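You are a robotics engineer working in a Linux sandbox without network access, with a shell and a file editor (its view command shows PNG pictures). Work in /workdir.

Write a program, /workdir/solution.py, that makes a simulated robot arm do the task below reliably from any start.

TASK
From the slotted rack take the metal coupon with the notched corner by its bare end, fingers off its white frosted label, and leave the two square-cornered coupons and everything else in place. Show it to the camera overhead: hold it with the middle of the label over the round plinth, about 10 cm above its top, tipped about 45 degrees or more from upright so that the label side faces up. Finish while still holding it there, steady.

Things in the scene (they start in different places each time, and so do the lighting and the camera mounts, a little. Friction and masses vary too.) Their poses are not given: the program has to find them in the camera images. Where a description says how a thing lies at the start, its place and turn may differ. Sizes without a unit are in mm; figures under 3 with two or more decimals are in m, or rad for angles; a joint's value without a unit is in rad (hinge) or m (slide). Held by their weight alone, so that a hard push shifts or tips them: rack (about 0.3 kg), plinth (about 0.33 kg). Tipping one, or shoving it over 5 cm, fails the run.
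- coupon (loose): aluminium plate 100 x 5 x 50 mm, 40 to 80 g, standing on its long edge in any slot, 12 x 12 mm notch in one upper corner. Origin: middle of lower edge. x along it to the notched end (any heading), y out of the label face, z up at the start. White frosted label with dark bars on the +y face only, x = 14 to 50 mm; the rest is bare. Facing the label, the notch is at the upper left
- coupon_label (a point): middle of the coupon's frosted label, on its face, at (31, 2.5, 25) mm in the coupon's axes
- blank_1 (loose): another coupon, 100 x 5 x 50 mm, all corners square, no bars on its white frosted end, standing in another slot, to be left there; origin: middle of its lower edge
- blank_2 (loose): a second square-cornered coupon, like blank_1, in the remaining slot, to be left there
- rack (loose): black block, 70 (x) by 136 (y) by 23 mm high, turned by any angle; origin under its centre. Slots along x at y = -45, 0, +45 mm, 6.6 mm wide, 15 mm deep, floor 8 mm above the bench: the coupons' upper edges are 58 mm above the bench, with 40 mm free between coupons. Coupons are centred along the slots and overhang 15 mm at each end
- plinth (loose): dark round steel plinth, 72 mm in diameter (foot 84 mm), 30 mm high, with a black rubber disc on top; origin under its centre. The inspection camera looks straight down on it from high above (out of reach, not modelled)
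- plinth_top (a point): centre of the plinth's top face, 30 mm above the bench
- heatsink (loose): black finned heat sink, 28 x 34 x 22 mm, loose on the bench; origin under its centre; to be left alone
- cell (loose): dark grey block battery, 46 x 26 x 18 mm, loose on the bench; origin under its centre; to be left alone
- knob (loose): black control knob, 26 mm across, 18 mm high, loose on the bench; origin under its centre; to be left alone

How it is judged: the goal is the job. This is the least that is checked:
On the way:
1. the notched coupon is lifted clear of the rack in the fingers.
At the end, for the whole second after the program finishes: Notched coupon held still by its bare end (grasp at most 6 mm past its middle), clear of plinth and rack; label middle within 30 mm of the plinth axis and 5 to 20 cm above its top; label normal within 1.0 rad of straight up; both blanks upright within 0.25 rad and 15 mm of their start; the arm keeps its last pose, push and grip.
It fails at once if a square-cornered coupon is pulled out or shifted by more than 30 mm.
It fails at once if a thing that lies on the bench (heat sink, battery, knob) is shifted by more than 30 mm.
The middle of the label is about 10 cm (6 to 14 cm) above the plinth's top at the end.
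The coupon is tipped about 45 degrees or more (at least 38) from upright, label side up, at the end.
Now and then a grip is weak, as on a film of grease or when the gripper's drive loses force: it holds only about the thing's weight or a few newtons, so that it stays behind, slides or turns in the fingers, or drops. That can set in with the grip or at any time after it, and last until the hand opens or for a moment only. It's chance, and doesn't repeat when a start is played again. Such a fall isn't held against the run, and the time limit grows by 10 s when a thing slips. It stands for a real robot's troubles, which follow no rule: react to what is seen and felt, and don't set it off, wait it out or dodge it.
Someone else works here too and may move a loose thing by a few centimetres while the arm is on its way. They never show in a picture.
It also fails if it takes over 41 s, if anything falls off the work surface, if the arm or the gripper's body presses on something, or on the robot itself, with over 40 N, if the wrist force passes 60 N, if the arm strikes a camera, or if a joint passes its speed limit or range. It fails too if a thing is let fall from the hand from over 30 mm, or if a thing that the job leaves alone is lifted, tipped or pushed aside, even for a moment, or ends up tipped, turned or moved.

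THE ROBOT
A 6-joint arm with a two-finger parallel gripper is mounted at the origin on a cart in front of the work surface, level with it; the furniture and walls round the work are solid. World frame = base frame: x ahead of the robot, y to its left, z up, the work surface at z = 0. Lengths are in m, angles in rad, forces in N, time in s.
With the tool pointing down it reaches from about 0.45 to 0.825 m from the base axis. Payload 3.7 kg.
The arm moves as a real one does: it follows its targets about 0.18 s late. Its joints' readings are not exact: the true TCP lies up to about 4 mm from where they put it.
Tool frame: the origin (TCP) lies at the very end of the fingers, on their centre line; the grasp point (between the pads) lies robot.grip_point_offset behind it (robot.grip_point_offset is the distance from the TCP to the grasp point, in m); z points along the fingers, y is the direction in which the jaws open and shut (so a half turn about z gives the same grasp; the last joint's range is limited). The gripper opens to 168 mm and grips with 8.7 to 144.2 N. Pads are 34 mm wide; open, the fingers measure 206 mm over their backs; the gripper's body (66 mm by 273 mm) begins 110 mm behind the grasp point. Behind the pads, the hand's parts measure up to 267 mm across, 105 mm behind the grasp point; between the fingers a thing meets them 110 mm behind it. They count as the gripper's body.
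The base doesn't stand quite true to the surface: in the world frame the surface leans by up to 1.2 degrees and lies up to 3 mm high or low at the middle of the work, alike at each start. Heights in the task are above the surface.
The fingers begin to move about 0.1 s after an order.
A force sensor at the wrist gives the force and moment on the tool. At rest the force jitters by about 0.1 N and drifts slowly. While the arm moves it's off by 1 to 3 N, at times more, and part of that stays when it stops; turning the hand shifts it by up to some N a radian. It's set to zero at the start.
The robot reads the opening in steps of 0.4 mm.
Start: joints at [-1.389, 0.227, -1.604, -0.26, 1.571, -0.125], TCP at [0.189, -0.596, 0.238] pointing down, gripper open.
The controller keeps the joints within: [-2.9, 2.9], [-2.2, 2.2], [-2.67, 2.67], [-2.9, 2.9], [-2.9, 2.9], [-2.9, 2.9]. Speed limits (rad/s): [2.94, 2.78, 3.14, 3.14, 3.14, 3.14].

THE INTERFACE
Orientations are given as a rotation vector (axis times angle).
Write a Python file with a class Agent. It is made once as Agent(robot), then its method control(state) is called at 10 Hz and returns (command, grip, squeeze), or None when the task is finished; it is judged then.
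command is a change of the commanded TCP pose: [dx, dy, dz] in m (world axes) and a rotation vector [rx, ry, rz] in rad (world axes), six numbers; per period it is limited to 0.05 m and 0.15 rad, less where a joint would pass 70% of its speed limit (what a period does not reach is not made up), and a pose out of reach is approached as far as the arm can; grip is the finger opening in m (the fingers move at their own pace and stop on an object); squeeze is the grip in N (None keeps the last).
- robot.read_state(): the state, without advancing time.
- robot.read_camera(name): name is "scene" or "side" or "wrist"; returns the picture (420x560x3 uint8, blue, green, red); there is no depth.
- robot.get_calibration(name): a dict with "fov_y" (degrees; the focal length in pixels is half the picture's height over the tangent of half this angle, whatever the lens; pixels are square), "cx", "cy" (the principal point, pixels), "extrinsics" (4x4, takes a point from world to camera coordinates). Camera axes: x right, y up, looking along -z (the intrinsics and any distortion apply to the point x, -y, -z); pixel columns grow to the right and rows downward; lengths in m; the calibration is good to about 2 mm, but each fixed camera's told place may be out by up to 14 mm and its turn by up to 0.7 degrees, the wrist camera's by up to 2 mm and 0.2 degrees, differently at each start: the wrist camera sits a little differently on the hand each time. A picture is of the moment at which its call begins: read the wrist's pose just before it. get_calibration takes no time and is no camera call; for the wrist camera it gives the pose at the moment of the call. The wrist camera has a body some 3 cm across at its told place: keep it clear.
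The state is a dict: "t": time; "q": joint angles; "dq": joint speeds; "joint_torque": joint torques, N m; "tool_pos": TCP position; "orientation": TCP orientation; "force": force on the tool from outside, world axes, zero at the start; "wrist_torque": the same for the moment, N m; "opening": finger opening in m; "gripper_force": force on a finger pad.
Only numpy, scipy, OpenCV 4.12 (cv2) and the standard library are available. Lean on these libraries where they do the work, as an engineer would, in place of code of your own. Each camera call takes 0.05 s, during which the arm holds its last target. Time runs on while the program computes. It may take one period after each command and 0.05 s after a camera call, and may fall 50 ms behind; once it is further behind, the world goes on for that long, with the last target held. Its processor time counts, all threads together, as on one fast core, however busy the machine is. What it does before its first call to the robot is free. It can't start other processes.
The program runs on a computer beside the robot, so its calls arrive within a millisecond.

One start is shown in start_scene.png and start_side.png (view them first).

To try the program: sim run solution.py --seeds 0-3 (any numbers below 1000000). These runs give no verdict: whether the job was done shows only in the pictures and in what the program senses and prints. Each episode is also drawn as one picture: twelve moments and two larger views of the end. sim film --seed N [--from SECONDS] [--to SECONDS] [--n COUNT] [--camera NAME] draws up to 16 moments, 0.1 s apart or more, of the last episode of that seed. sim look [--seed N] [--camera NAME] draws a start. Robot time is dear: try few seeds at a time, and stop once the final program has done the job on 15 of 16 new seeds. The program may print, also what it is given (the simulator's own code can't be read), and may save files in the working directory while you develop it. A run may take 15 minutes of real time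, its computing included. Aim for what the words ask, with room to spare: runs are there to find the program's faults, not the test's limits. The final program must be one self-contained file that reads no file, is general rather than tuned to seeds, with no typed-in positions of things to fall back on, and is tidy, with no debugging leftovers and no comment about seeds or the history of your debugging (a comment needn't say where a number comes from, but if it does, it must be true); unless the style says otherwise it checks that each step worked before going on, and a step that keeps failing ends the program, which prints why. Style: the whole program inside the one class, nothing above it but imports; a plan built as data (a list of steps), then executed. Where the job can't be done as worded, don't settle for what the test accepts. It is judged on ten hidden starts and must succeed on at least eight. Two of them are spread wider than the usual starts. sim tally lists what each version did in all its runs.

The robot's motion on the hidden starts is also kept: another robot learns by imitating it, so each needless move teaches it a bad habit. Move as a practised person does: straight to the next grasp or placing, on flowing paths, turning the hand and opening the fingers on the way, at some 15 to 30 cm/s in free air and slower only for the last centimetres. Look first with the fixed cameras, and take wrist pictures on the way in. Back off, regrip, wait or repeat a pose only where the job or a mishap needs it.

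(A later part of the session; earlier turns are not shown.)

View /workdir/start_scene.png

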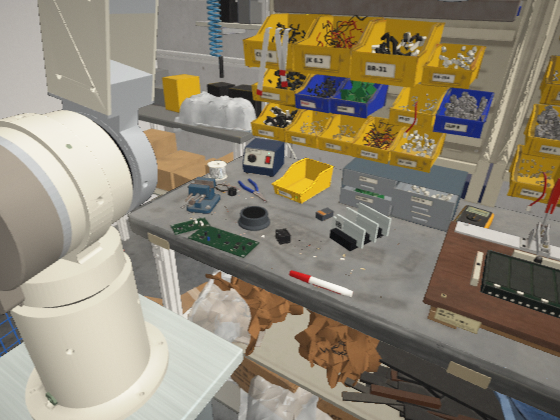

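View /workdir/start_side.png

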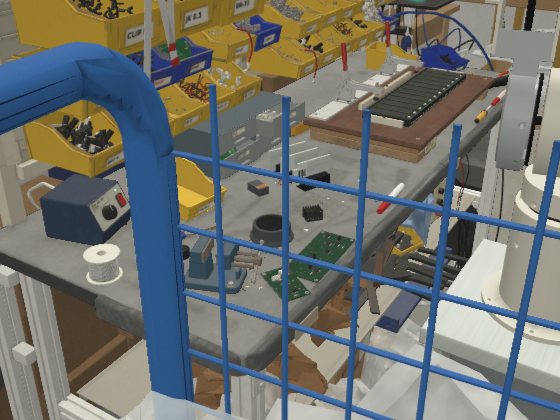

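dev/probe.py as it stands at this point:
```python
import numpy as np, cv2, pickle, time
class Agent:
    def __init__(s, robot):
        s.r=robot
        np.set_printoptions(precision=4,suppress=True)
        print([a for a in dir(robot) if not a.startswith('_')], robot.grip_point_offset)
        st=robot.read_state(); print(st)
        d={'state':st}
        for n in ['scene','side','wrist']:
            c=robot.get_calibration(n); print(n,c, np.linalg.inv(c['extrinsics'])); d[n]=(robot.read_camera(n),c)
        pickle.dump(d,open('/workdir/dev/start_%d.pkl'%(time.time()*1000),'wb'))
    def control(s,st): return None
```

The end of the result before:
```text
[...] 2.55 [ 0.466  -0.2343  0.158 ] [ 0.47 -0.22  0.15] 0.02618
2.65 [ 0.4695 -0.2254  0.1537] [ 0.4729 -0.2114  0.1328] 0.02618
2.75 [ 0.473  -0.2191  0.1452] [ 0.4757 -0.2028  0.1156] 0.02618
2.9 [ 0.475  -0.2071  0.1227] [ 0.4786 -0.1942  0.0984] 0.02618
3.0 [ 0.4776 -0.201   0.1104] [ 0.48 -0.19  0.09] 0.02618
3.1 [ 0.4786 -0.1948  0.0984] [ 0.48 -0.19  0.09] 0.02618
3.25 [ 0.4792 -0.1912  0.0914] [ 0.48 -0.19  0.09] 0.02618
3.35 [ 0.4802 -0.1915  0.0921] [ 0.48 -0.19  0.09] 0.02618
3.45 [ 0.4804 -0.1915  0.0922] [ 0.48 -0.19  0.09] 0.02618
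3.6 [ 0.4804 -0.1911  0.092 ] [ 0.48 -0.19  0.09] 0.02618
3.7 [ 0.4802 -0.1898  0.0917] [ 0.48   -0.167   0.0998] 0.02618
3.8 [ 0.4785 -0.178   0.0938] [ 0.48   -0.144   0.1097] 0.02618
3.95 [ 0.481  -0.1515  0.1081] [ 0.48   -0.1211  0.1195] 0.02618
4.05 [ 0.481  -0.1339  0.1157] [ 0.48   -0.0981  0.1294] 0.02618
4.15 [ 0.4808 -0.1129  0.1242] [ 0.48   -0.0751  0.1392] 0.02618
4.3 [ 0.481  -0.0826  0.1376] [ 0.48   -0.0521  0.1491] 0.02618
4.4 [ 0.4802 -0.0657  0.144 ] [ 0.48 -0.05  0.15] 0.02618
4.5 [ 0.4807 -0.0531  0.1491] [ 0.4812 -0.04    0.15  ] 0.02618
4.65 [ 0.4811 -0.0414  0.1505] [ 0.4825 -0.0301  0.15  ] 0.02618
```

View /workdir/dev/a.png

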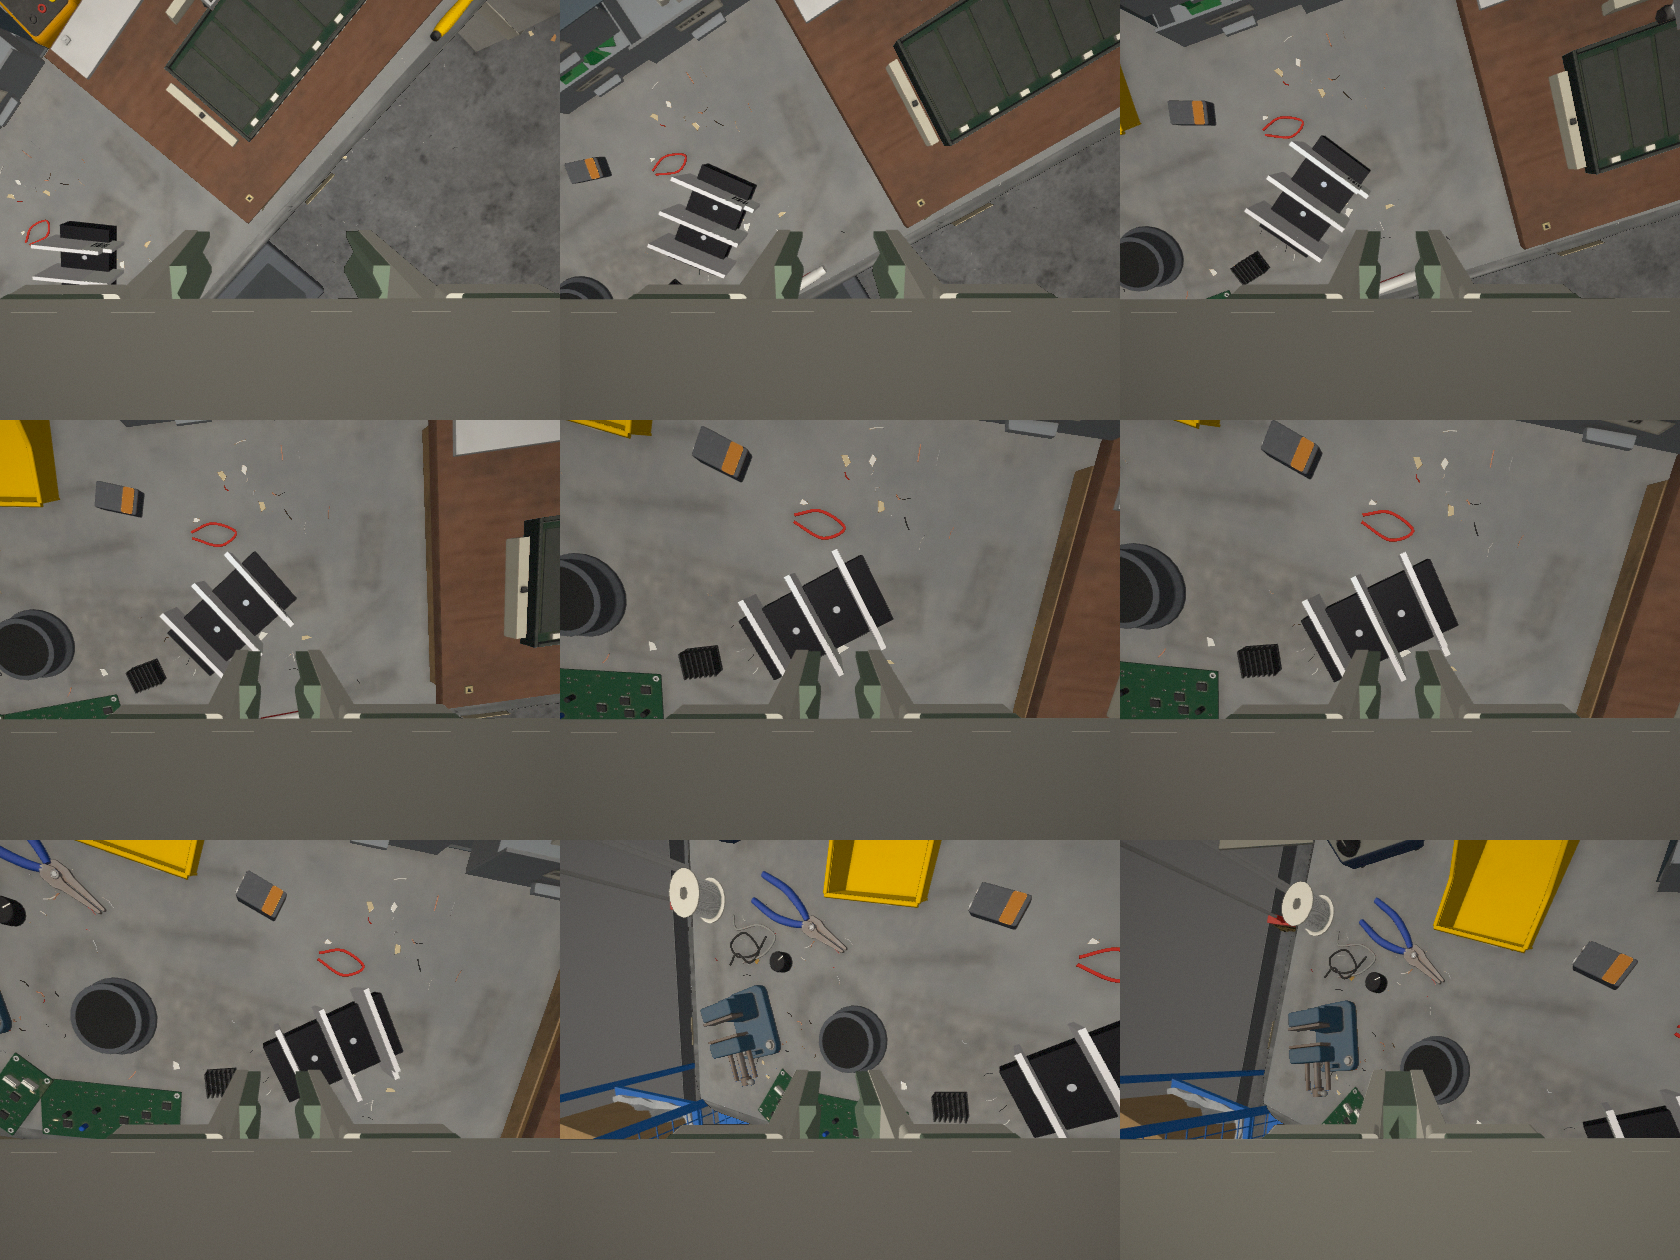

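```bash
cd /workdir; cat > dev/kin.py <<'E'
import pickle,glob,cv2,numpy as np
from scipy.spatial.transform import Rotation as R
from scipy.optimize import least_squares
np.set_printoptions(precision=4,suppress=True,linewidth=200)
log,pics=pickle.load(open(glob.glob('dev/survey_*')[0],'rb'))
W=[p for p in pics if p[0]=='wrist']
def cr(im,x,y,s=160): return cv2.resize(im[y:y+s,x:x+s],(640,640),interpolation=cv2.INTER_CUBIC)
cv2.imwrite('dev/a.png',np.vstack([np.hstack([cr(W[5][1],65,140),cr(W[6][1],110,120),cr(W[11][1],255,125)]),np.hstack([cr(W[4][1],10,140),cr(pics[0][1],280,180,100),cr(pics[1][1],260,130,120)])]))
Q=np.array([l[0]['q'] for l in log]);P=np.array([l[0]['tool_pos'] for l in log]);O=R.from_rotvec([l[0]['orientation'] for l in log])
import itertools
for s in itertools.product([1,-1],repeat=2):
  Rs=[R.from_euler('z',Q[:,0])]
  Rs.append(Rs[-1]*R.from_euler('y',Q[:,1]));Rs.append(Rs[-1]*R.from_euler('y',-Q[:,2]));Rs.append(Rs[-1]*R.from_euler('y',Q[:,3]))
  for ax in 'xz':
    for ax6 in 'xyz':
      r5=Rs[3]*R.from_euler(ax,s[0]*Q[:,4]);r6=r5*R.from_euler(ax6,s[1]*Q[:,5])
      E=r6.inv()*O; e=(E*E[0].inv()).magnitude().max()
      if e<.05:
        print(s,ax,ax6,e,E[0].as_matrix())
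        M=[r.as_matrix() for r in Rs+[r5,r6]]
        A=np.concatenate([np.tile(np.eye(3)[:,2:],(len(Q),1,1)),M[0][:,:,:2],M[1][:,:,::2],M[2][:,:,::2],M[3][:,:,::2],O.as_matrix()[:,:,2:]],2)
        x=np.linalg.lstsq(A.reshape(-1,A.shape[2]),P.ravel(),rcond=None)[0];print(x,np.abs(A@x-P).max())
E
python3 dev/kin.py
```

View /workdir/dev/a.png

```text
(1, -1) z y 1.3608726004012153e-15 [[-0. -1. -0.]
 [-0.  0. -1.]
 [ 1. -0. -0.]]
[ 0.3096 -0.      0.078   0.      0.3346  0.      0.3257  0.      0.2302  0.3134] 7.771561172376096e-16
```

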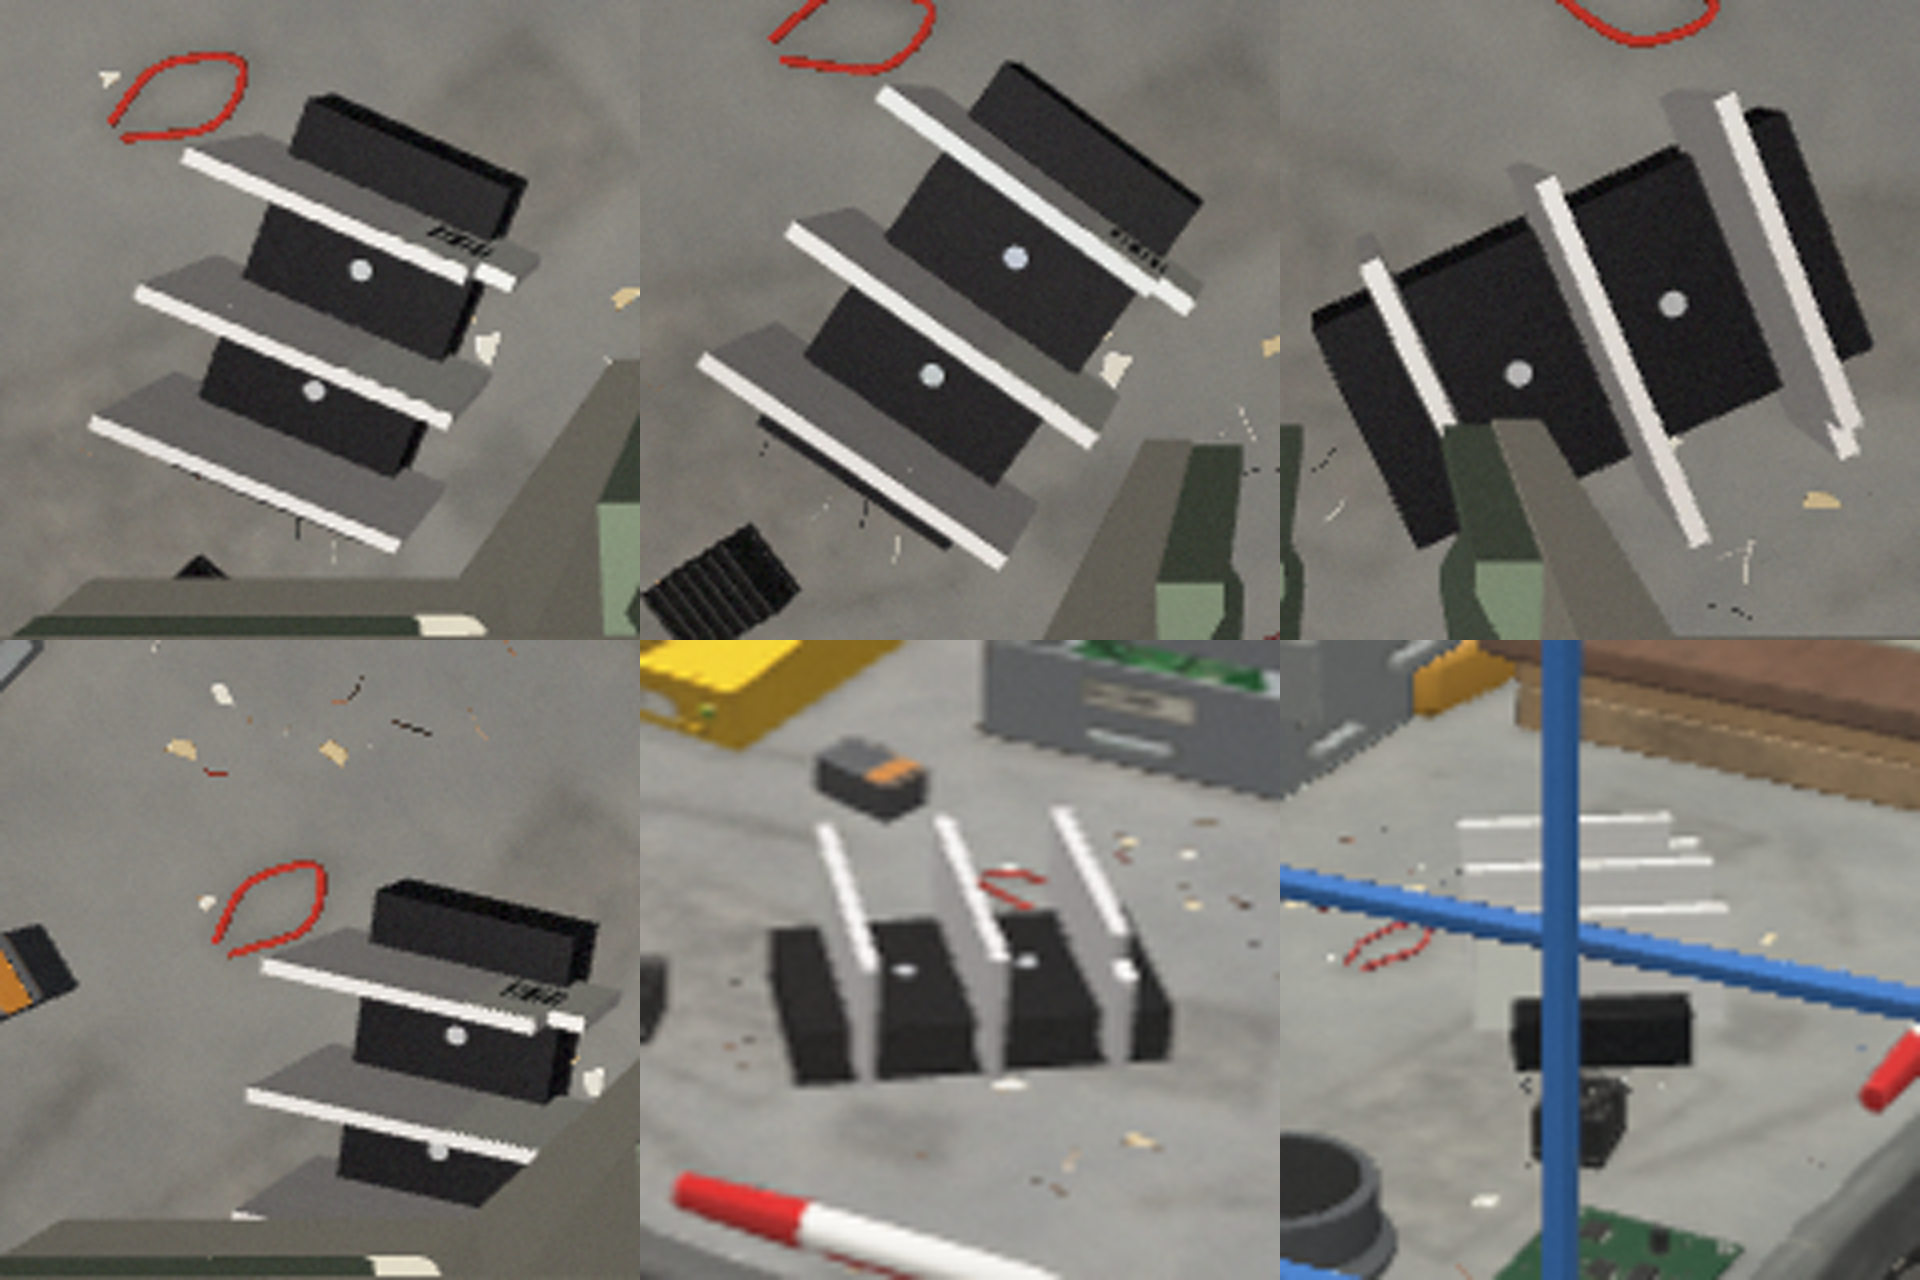

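```bash
cd /workdir; sed -i '/print(\[a for/d; s/; print(st)//; s/print(n,c, np.linalg.inv(c\[.extrinsics.\])); //' dev/probe.py; sim run dev/probe.py --seeds 1-19 | tail -2; python3 -c "
import pickle,glob,cv2,numpy as np
D=[pickle.load(open(f,'rb')) for f in sorted(glob.glob('dev/start_*'))]
print(len(D))
for n,(x,y) in dict(scene=(200,160),side=(190,110)).items():
  ims=[cv2.resize(d[n][0][y:y+150,x:x+240],None,fx=2,fy=2,interpolation=cv2.INTER_CUBIC) for d in D]
  cv2.imwrite('dev/%s.png'%n,np.vstack([np.hstack(ims[i:i+4]) for i in range(0,20,4)]))
ims=[d['wrist'][0][200:330] for d in D]
cv2.imwrite('dev/a.png',np.vstack([np.hstack(ims[i:i+2]) for i in range(0,20,2)]))
for d in D: print(d['state']['q'].round(2),d['wrist'][1].keys(),[round(d[n][1]['fov_y'],1) for n in ('scene','side','wrist')])
"
```

View /workdir/dev/scene.png

View /workdir/dev/side.png

View /workdir/dev/a.png

```text
  peaks (forces smoothed over 0.04 s; joint_speed as a share of its limit): {'wrist_N': 0.02, 'joint_speed': 0.0}
19 run
20
[-1.39  0.23 -1.6  -0.26  1.57 -0.13] dict_keys(['fov_y', 'cx', 'cy', 'extrinsics']) [59.3, 35.0, 67.8]
[-1.39  0.23 -1.6  -0.26  1.57 -0.13] dict_keys(['fov_y', 'cx', 'cy', 'extrinsics']) [59.3, 35.0, 67.8]
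[-1.39  0.23 -1.6  -0.26  1.57 -0.13] dict_keys(['fov_y', 'cx', 'cy', 'extrinsics']) [59.3, 35.0, 67.8]
[-1.39  0.23 -1.6  -0.26  1.57 -0.13] dict_keys(['fov_y', 'cx', 'cy', 'extrinsics']) [59.3, 35.0, 67.8]
[-1.39  0.23 -1.6  -0.26  1.57 -0.13] dict_keys(['fov_y', 'cx', 'cy', 'extrinsics']) [59.3, 35.0, 67.8]
[-1.39  0.23 -1.6  -0.26  1.57 -0.13] dict_keys(['fov_y', 'cx', 'cy', 'extrinsics']) [59.3, 35.0, 67.8]
[-1.39  0.23 -1.6  -0.26  1.57 -0.13] dict_keys(['fov_y', 'cx', 'cy', 'extrinsics']) [59.3, 35.0, 67.8]
[-1.39  0.23 -1.6  -0.26  1.57 -0.13] dict_keys(['fov_y', 'cx', 'cy', 'extrinsics']) [59.3, 35.0, 67.8]
[-1.39  0.23 -1.6  -0.26  1.57 -0.13] dict_keys(['fov_y', 'cx', 'cy', 'extrinsics']) [59.3, 35.0, 67.8]
[-1.39  0.23 -1.6  -0.26  1.57 -0.13] dict_keys(['fov_y', 'cx', 'cy', 'extrinsics']) [59.3, 35.0, 67.8]
[-1.39  0.23 -1.6  -0.26  1.57 -0.13] dict_keys(['fov_y', 'cx', 'cy', 'extrinsics']) [59.3, 35.0, 67.8]
[-1.39  0.23 -1.6  -0.26  1.57 -0.13] dict_keys(['fov_y', 'cx', 'cy', 'extrinsics']) [59.3, 35.0, 67.8]
[-1.39  0.23 -1.6  -0.26  1.57 -0.13] dict_keys(['fov_y', 'cx', 'cy', 'extrinsics']) [59.3, 35.0, 67.8]
[-1.39  0.23 -1.6  -0.26  1.57 -0.13] dict_keys(['fov_y', 'cx', 'cy', 'extrinsics']) [59.3, 35.0, 67.8]
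[-1.39  0.23 -1.6  -0.26  1.57 -0.13] dict_keys(['fov_y', 'cx', 'cy', 'extrinsics']) [59.3, 35.0, 67.8]
[-1.39  0.23 -1.6  -0.26  1.57 -0.13] dict_keys(['fov_y', 'cx', 'cy', 'extrinsics']) [59.3, 35.0, 67.8]
[-1.39  0.23 -1.6  -0.26  1.57 -0.13] dict_keys(['fov_y', 'cx', 'cy', 'extrinsics']) [59.3, 35.0, 67.8]
[-1.39  0.23 -1.6  -0.26  1.57 -0.13] dict_keys(['fov_y', 'cx', 'cy', 'extrinsics']) [59.3, 35.0, 67.8]
[-1.39  0.23 -1.6  -0.26  1.57 -0.13] dict_keys(['fov_y', 'cx', 'cy', 'extrinsics']) [59.3, 35.0, 67.8]
[-1.39  0.23 -1.6  -0.26  1.57 -0.13] dict_keys(['fov_y', 'cx', 'cy', 'extrinsics']) [59.3, 35.0, 67.8]
```

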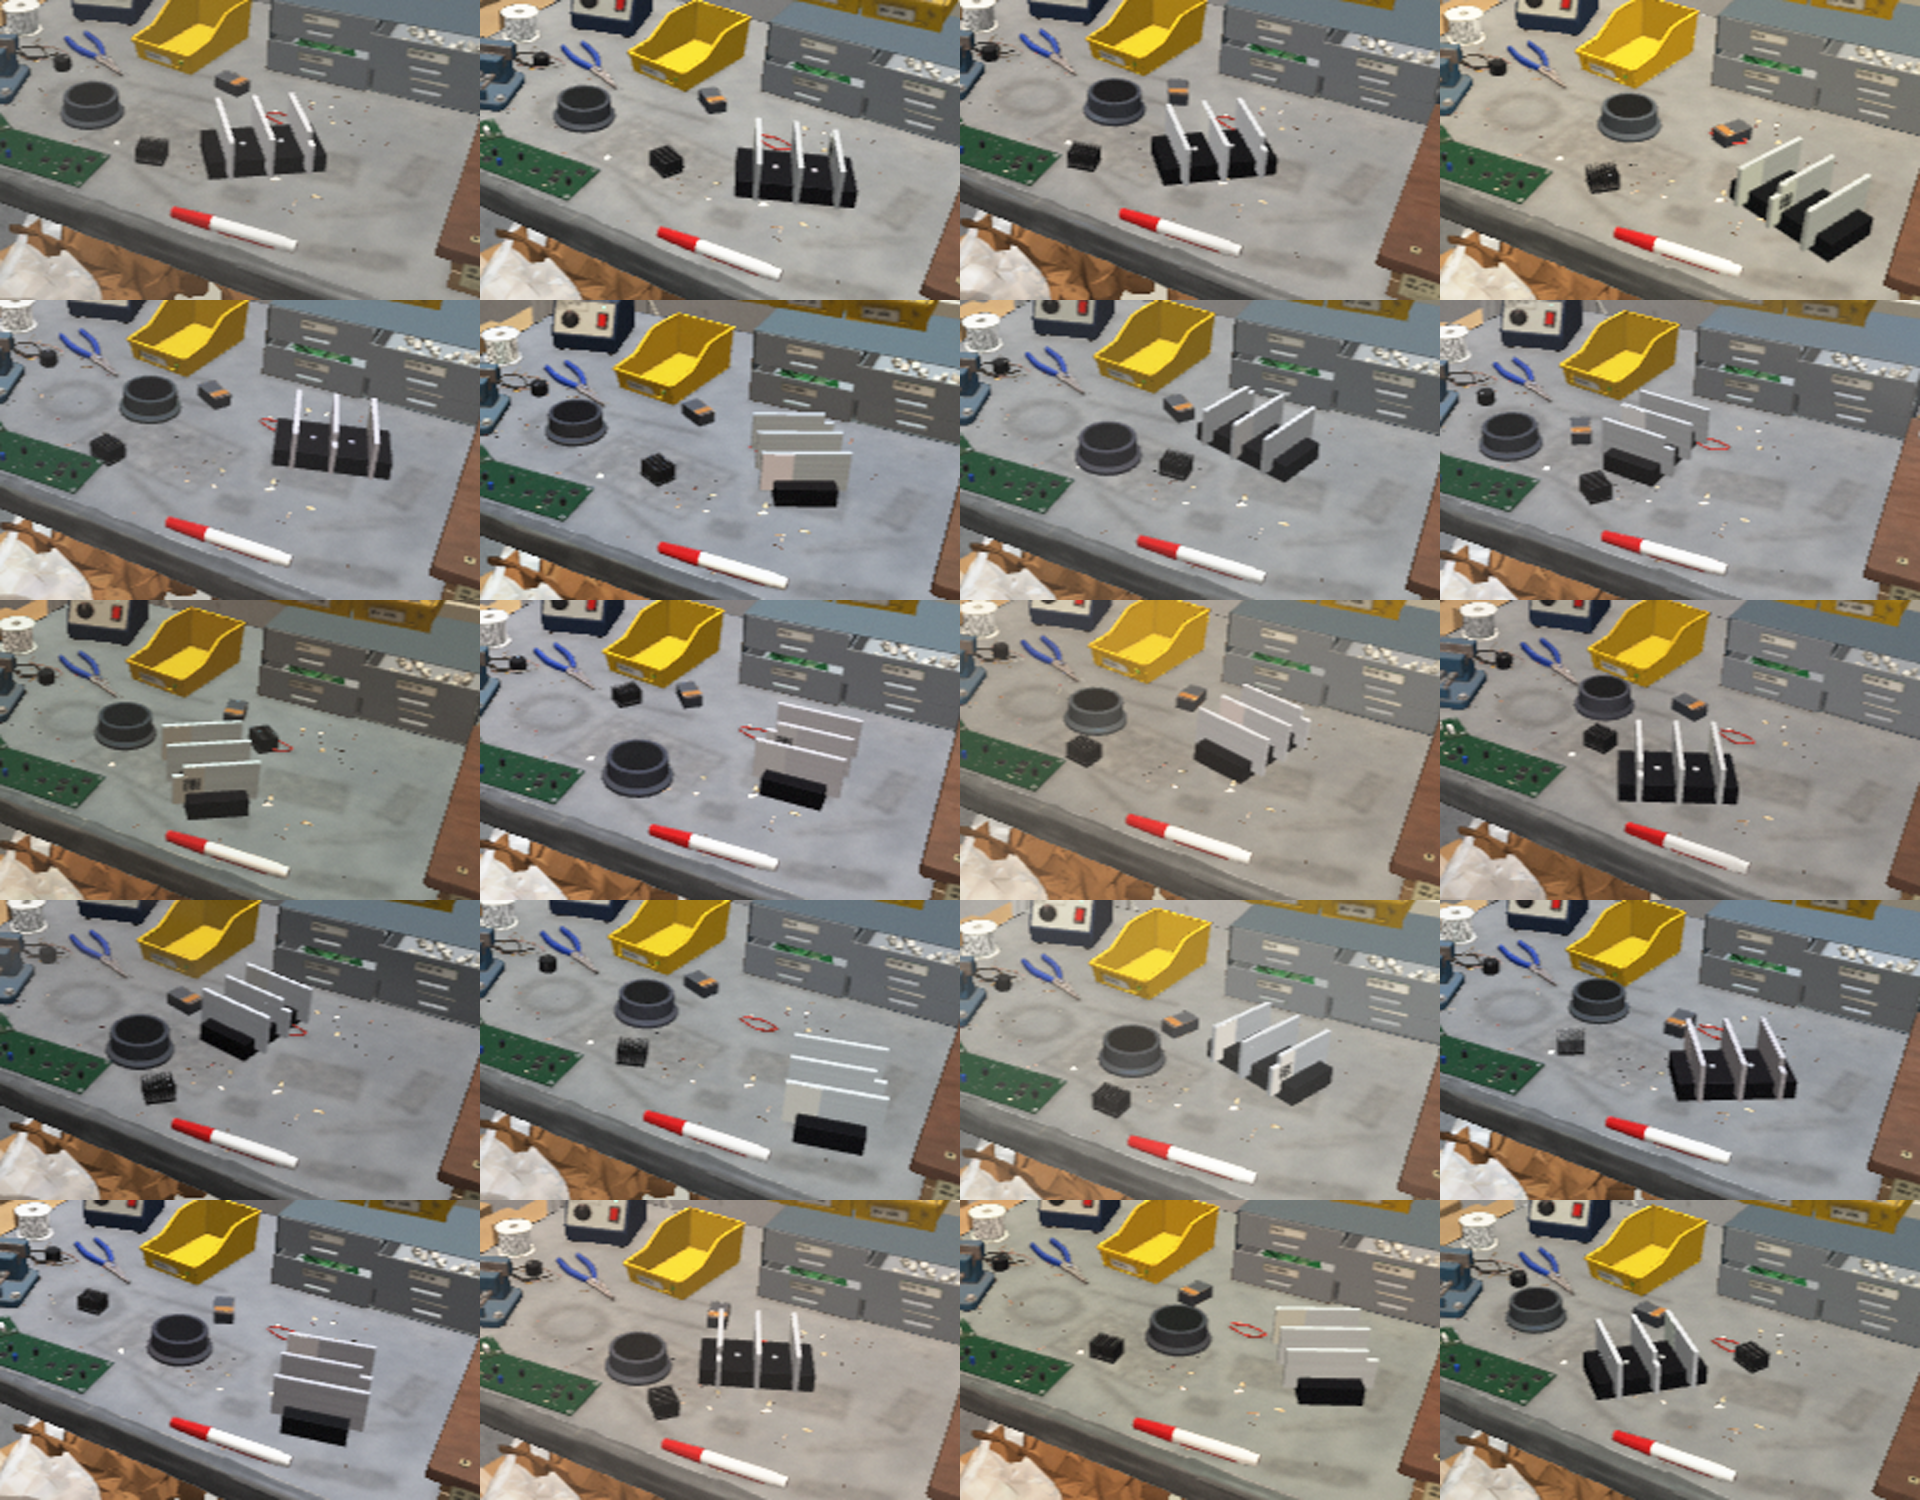

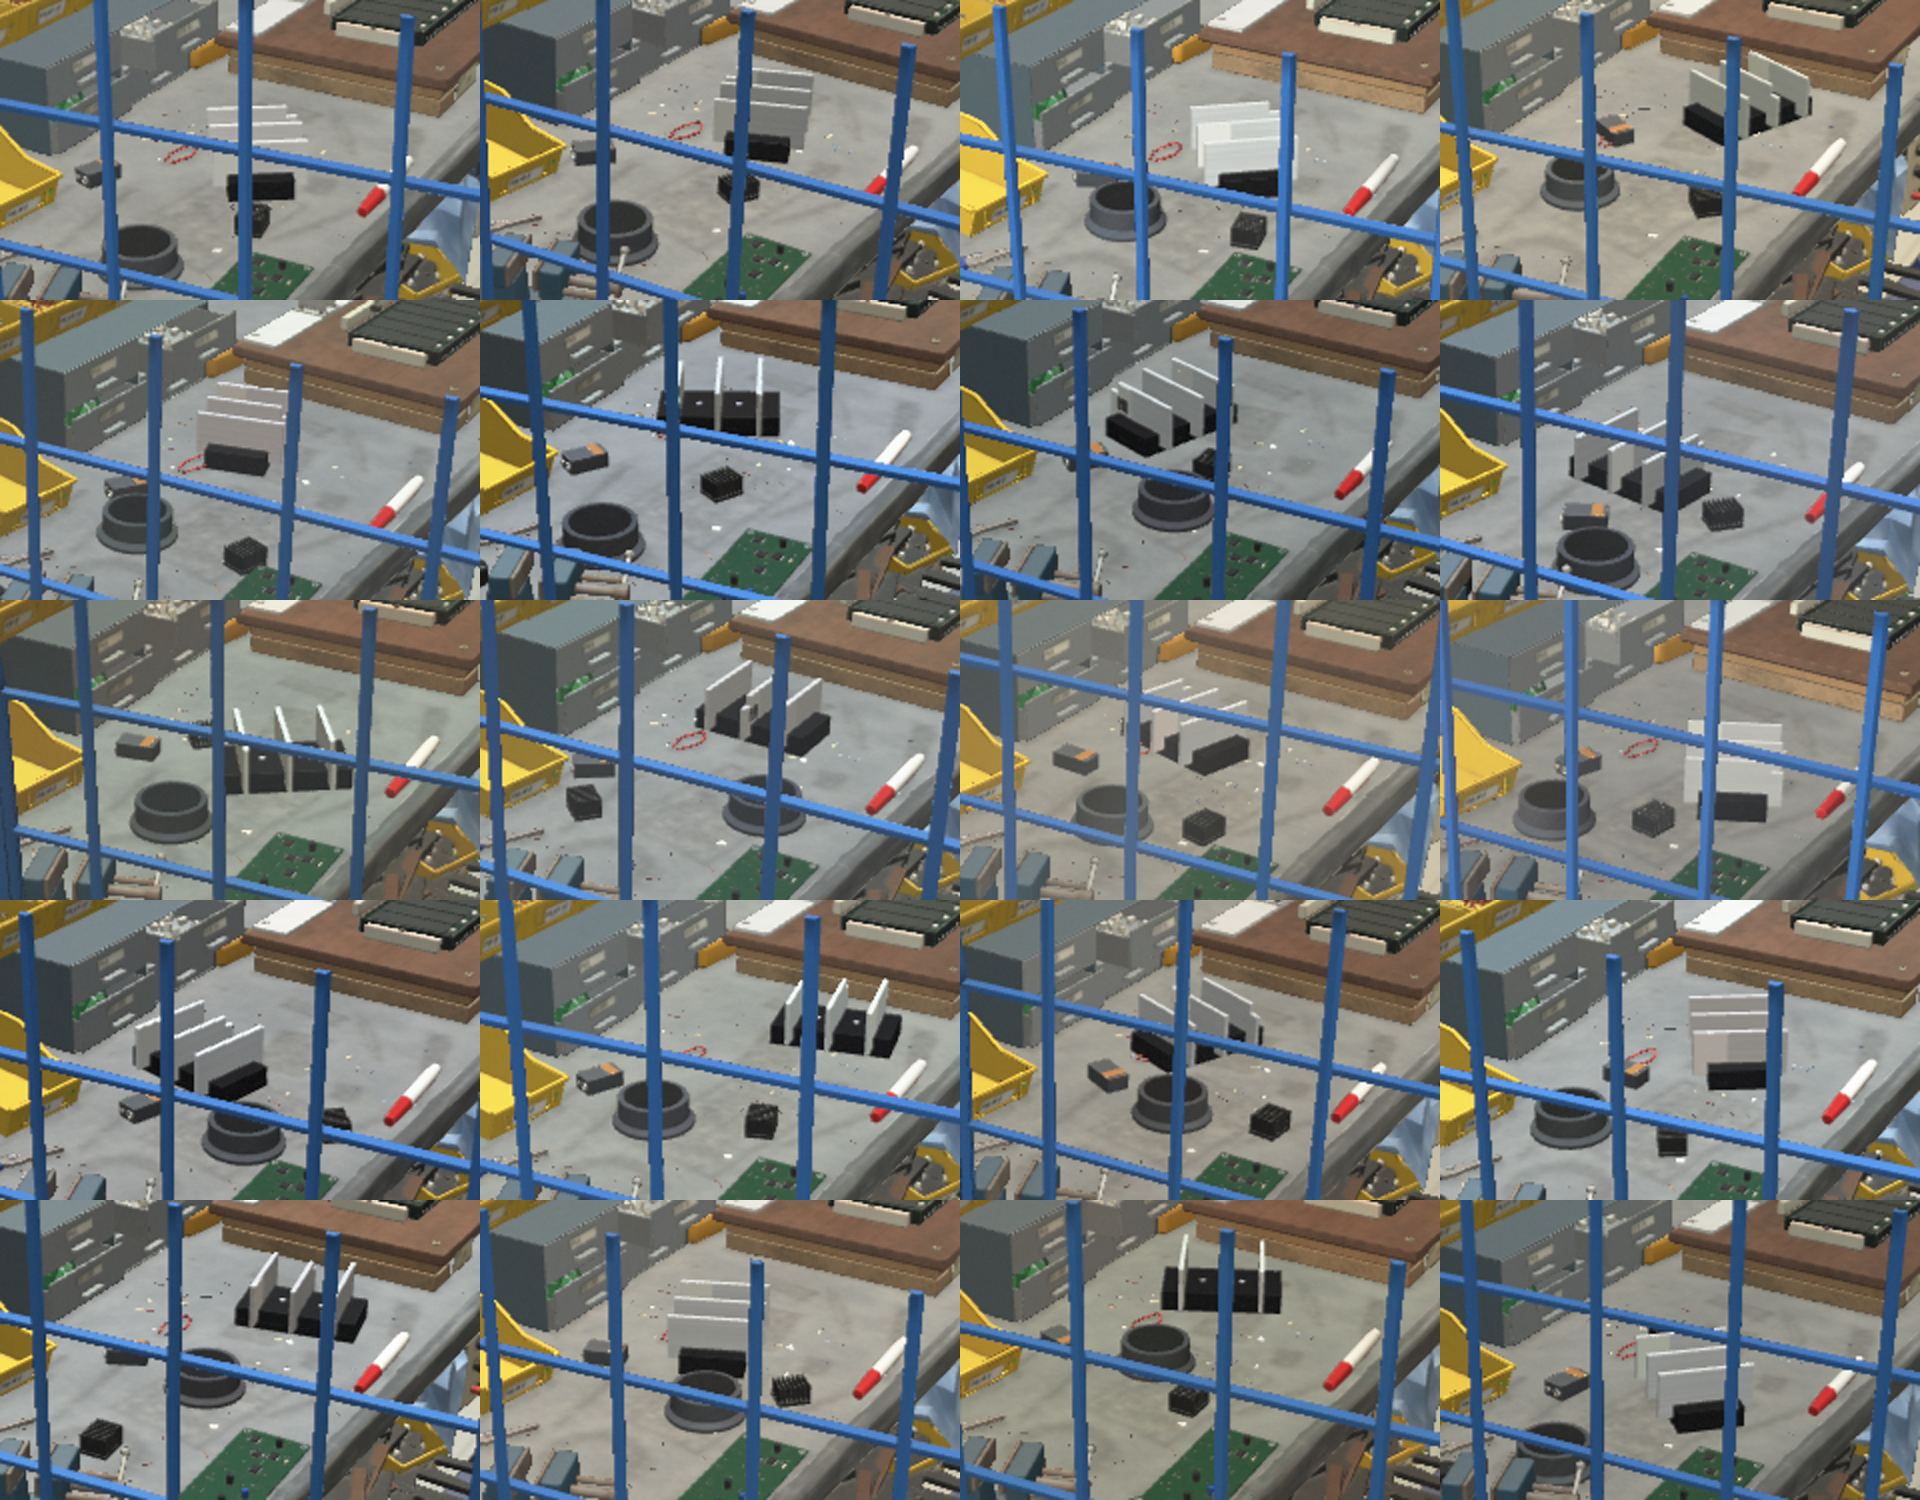

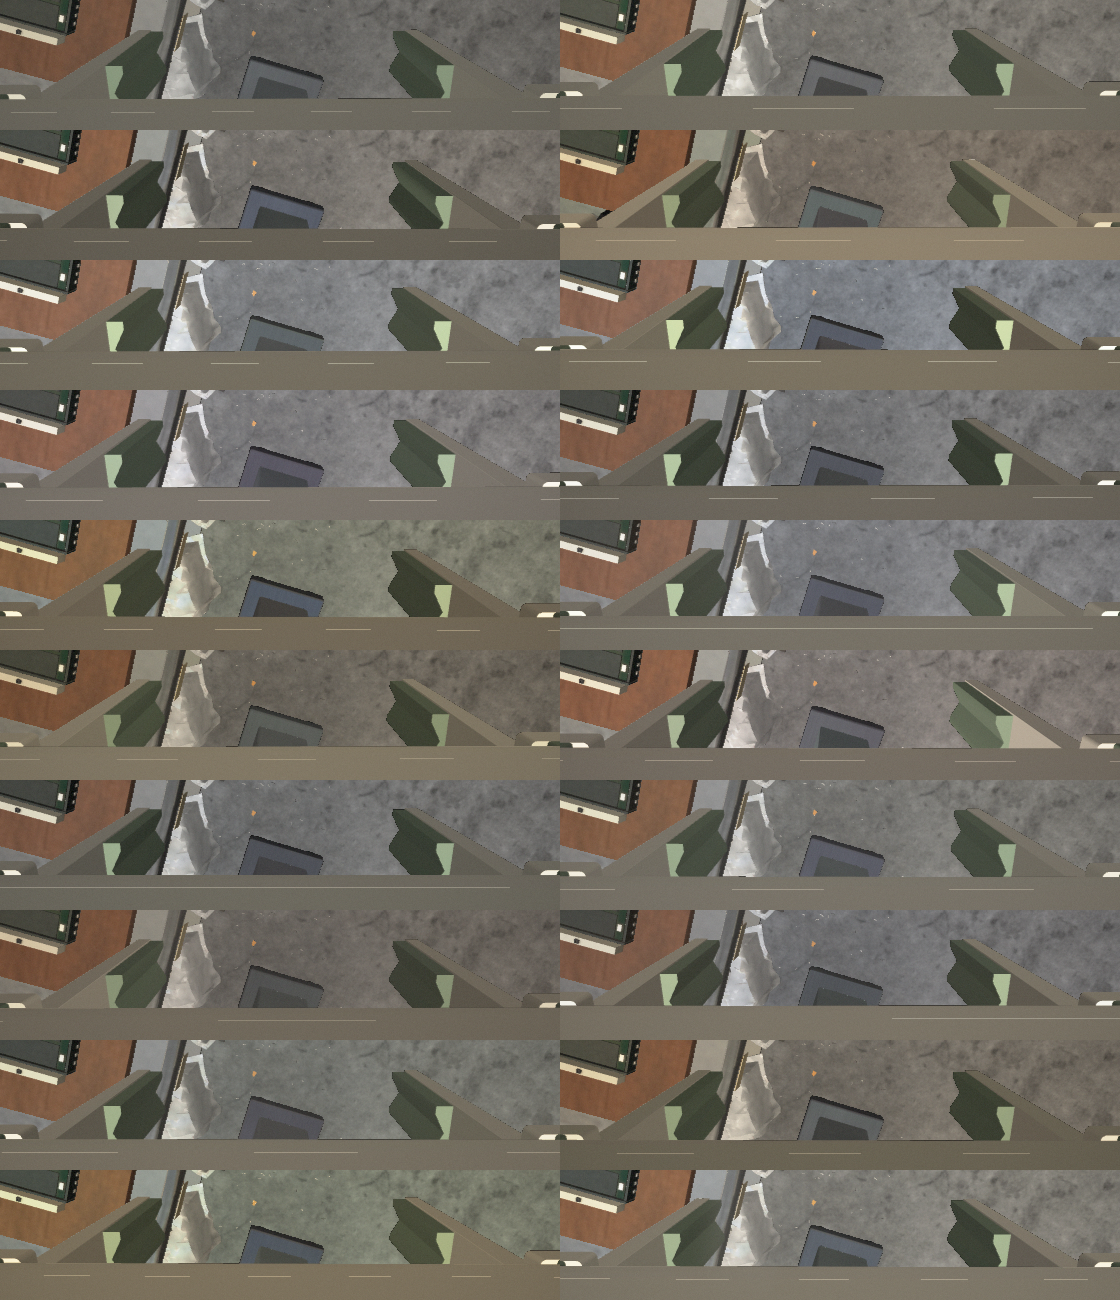

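```bash
cd /workdir; python3 - <<'E'
s=open('dev/survey.py').read()
import re
s=re.sub(r"s\.w=\[.*\n","s.w=[([.48,-.40,.36],o(-20,0,-25),.1),([.61,-.25,.37],o(0,0,-32),.1),([.61,.15,.37],o(0,0,-32),.1),([.52,.22,.3],o(0,35,0),.1),([.46,.22,.3],o(0,35,0),.1)]\n",s)
s=s.replace("survey_%d","shelf_%d").replace("(2,4,5)","(4,)").replace("%3==0","%2==0")
open('dev/shelf.py','w').write(s)
E
sim run dev/shelf.py --seeds 12
cat > dev/cloud.py <<'E'
import pickle,glob,cv2,numpy as np
log,pics=pickle.load(open(glob.glob('dev/shelf_*')[0],'rb'))
W=[p for p in pics if p[0]=='wrist']
def PM(c):
    f=210/np.tan(np.radians(c['fov_y']/2));return np.array([[f,0,c['cx']],[0,f,c['cy']],[0,0,1]])@np.diag([1,-1,-1])@c['extrinsics'][:3]
X=[];C=[]
for a,b in zip(W,W[1:]):
    if np.linalg.norm(np.linalg.inv(a[2]['extrinsics'])[:3,3]-np.linalg.inv(b[2]['extrinsics'])[:3,3])<.02: continue
    g,h=[cv2.cvtColor(i[1],6) for i in(a,b)]
    m=np.zeros_like(g);m[:228]=255
    p=cv2.goodFeaturesToTrack(g,1500,.01,3,mask=m)
    q,s,_=cv2.calcOpticalFlowPyrLK(g,h,p,None,winSize=(13,13),maxLevel=5);p2,_,_=cv2.calcOpticalFlowPyrLK(h,g,q,None,winSize=(13,13),maxLevel=5)
    k=np.linalg.norm(p-p2,axis=2)[:,0]<.3
    if k.sum()<5: continue
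    p=p[k,0];q=q[k,0]
    x=cv2.triangulatePoints(PM(a[2]),PM(b[2]),p.T.astype(float),q.T.astype(float));x/=x[3]
    u=PM(a[2])@x;k=(np.linalg.norm(u[:2]/u[2]-p.T,axis=0)<.5)&(u[2]>0)
    X.append(x[:3,k].T);C.append(a[1][p[k,1].astype(int),p[k,0].astype(int)])
X=np.vstack(X);C=np.vstack(C)
im=np.full((1000,1800,3),255,np.uint8)
for v in np.arange(-.6,1.1,.1):
    cv2.line(im,(int((v-.2)*1000),0),(int((v-.2)*1000),1000),(220,220,220));cv2.putText(im,'%.1f'%v,(int((v-.2)*1000),990),0,.5,0)
    cv2.line(im,(0,int(800-v*1000)),(850,int(800-v*1000)),(220,220,220));cv2.putText(im,'%.1f'%v,(0,int(800-v*1000)),0,.5,0)
    if v>.1: cv2.line(im,(int(v*1000+700),0),(int(v*1000+700),1000),(220,220,220));cv2.putText(im,'%.1f'%v,(int(v*1000+700),990),0,.5,0)
    cv2.line(im,(900,int(600-v*800)),(1800,int(600-v*800)),(220,220,220));cv2.putText(im,'%.1f'%v,(900,int(600-v*800)),0,.5,0)
for x,c in zip(X,C):
    if -.4<x[1]<.3 and x[0]<1.05: cv2.circle(im,(int((x[0]-.2)*1000),int(800-x[2]*1000)),2,c.tolist(),-1)
    if .03<x[2]<.6 and .2<x[0]<1.1: cv2.circle(im,(int(x[0]*1000+700),int(600-x[1]*800)),2,cv2.applyColorMap(np.uint8([[x[2]/.6*255]]),2)[0,0].tolist(),-1)
cv2.imwrite('dev/a.png',im)
ims=[w[1] for w in W[5::3]][:9]
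while len(ims)<9: ims.append(W[-1][1])
cv2.imwrite('dev/b.png',np.vstack([np.hstack(ims[i:i+3]) for i in (0,3,6)]))
E
python3 dev/cloud.py
```

View /workdir/dev/a.png

View /workdir/dev/b.png

```text
seed 12: ran (8.6 s)
  peaks (forces smoothed over 0.04 s; joint_speed as a share of its limit): {'wrist_N': 3.33, 'joint_speed': 0.27}
  printed:
    -72.42183319049661
seed 12 drawn, picture: /workdir/pics/film_23_12.png
1 run
```

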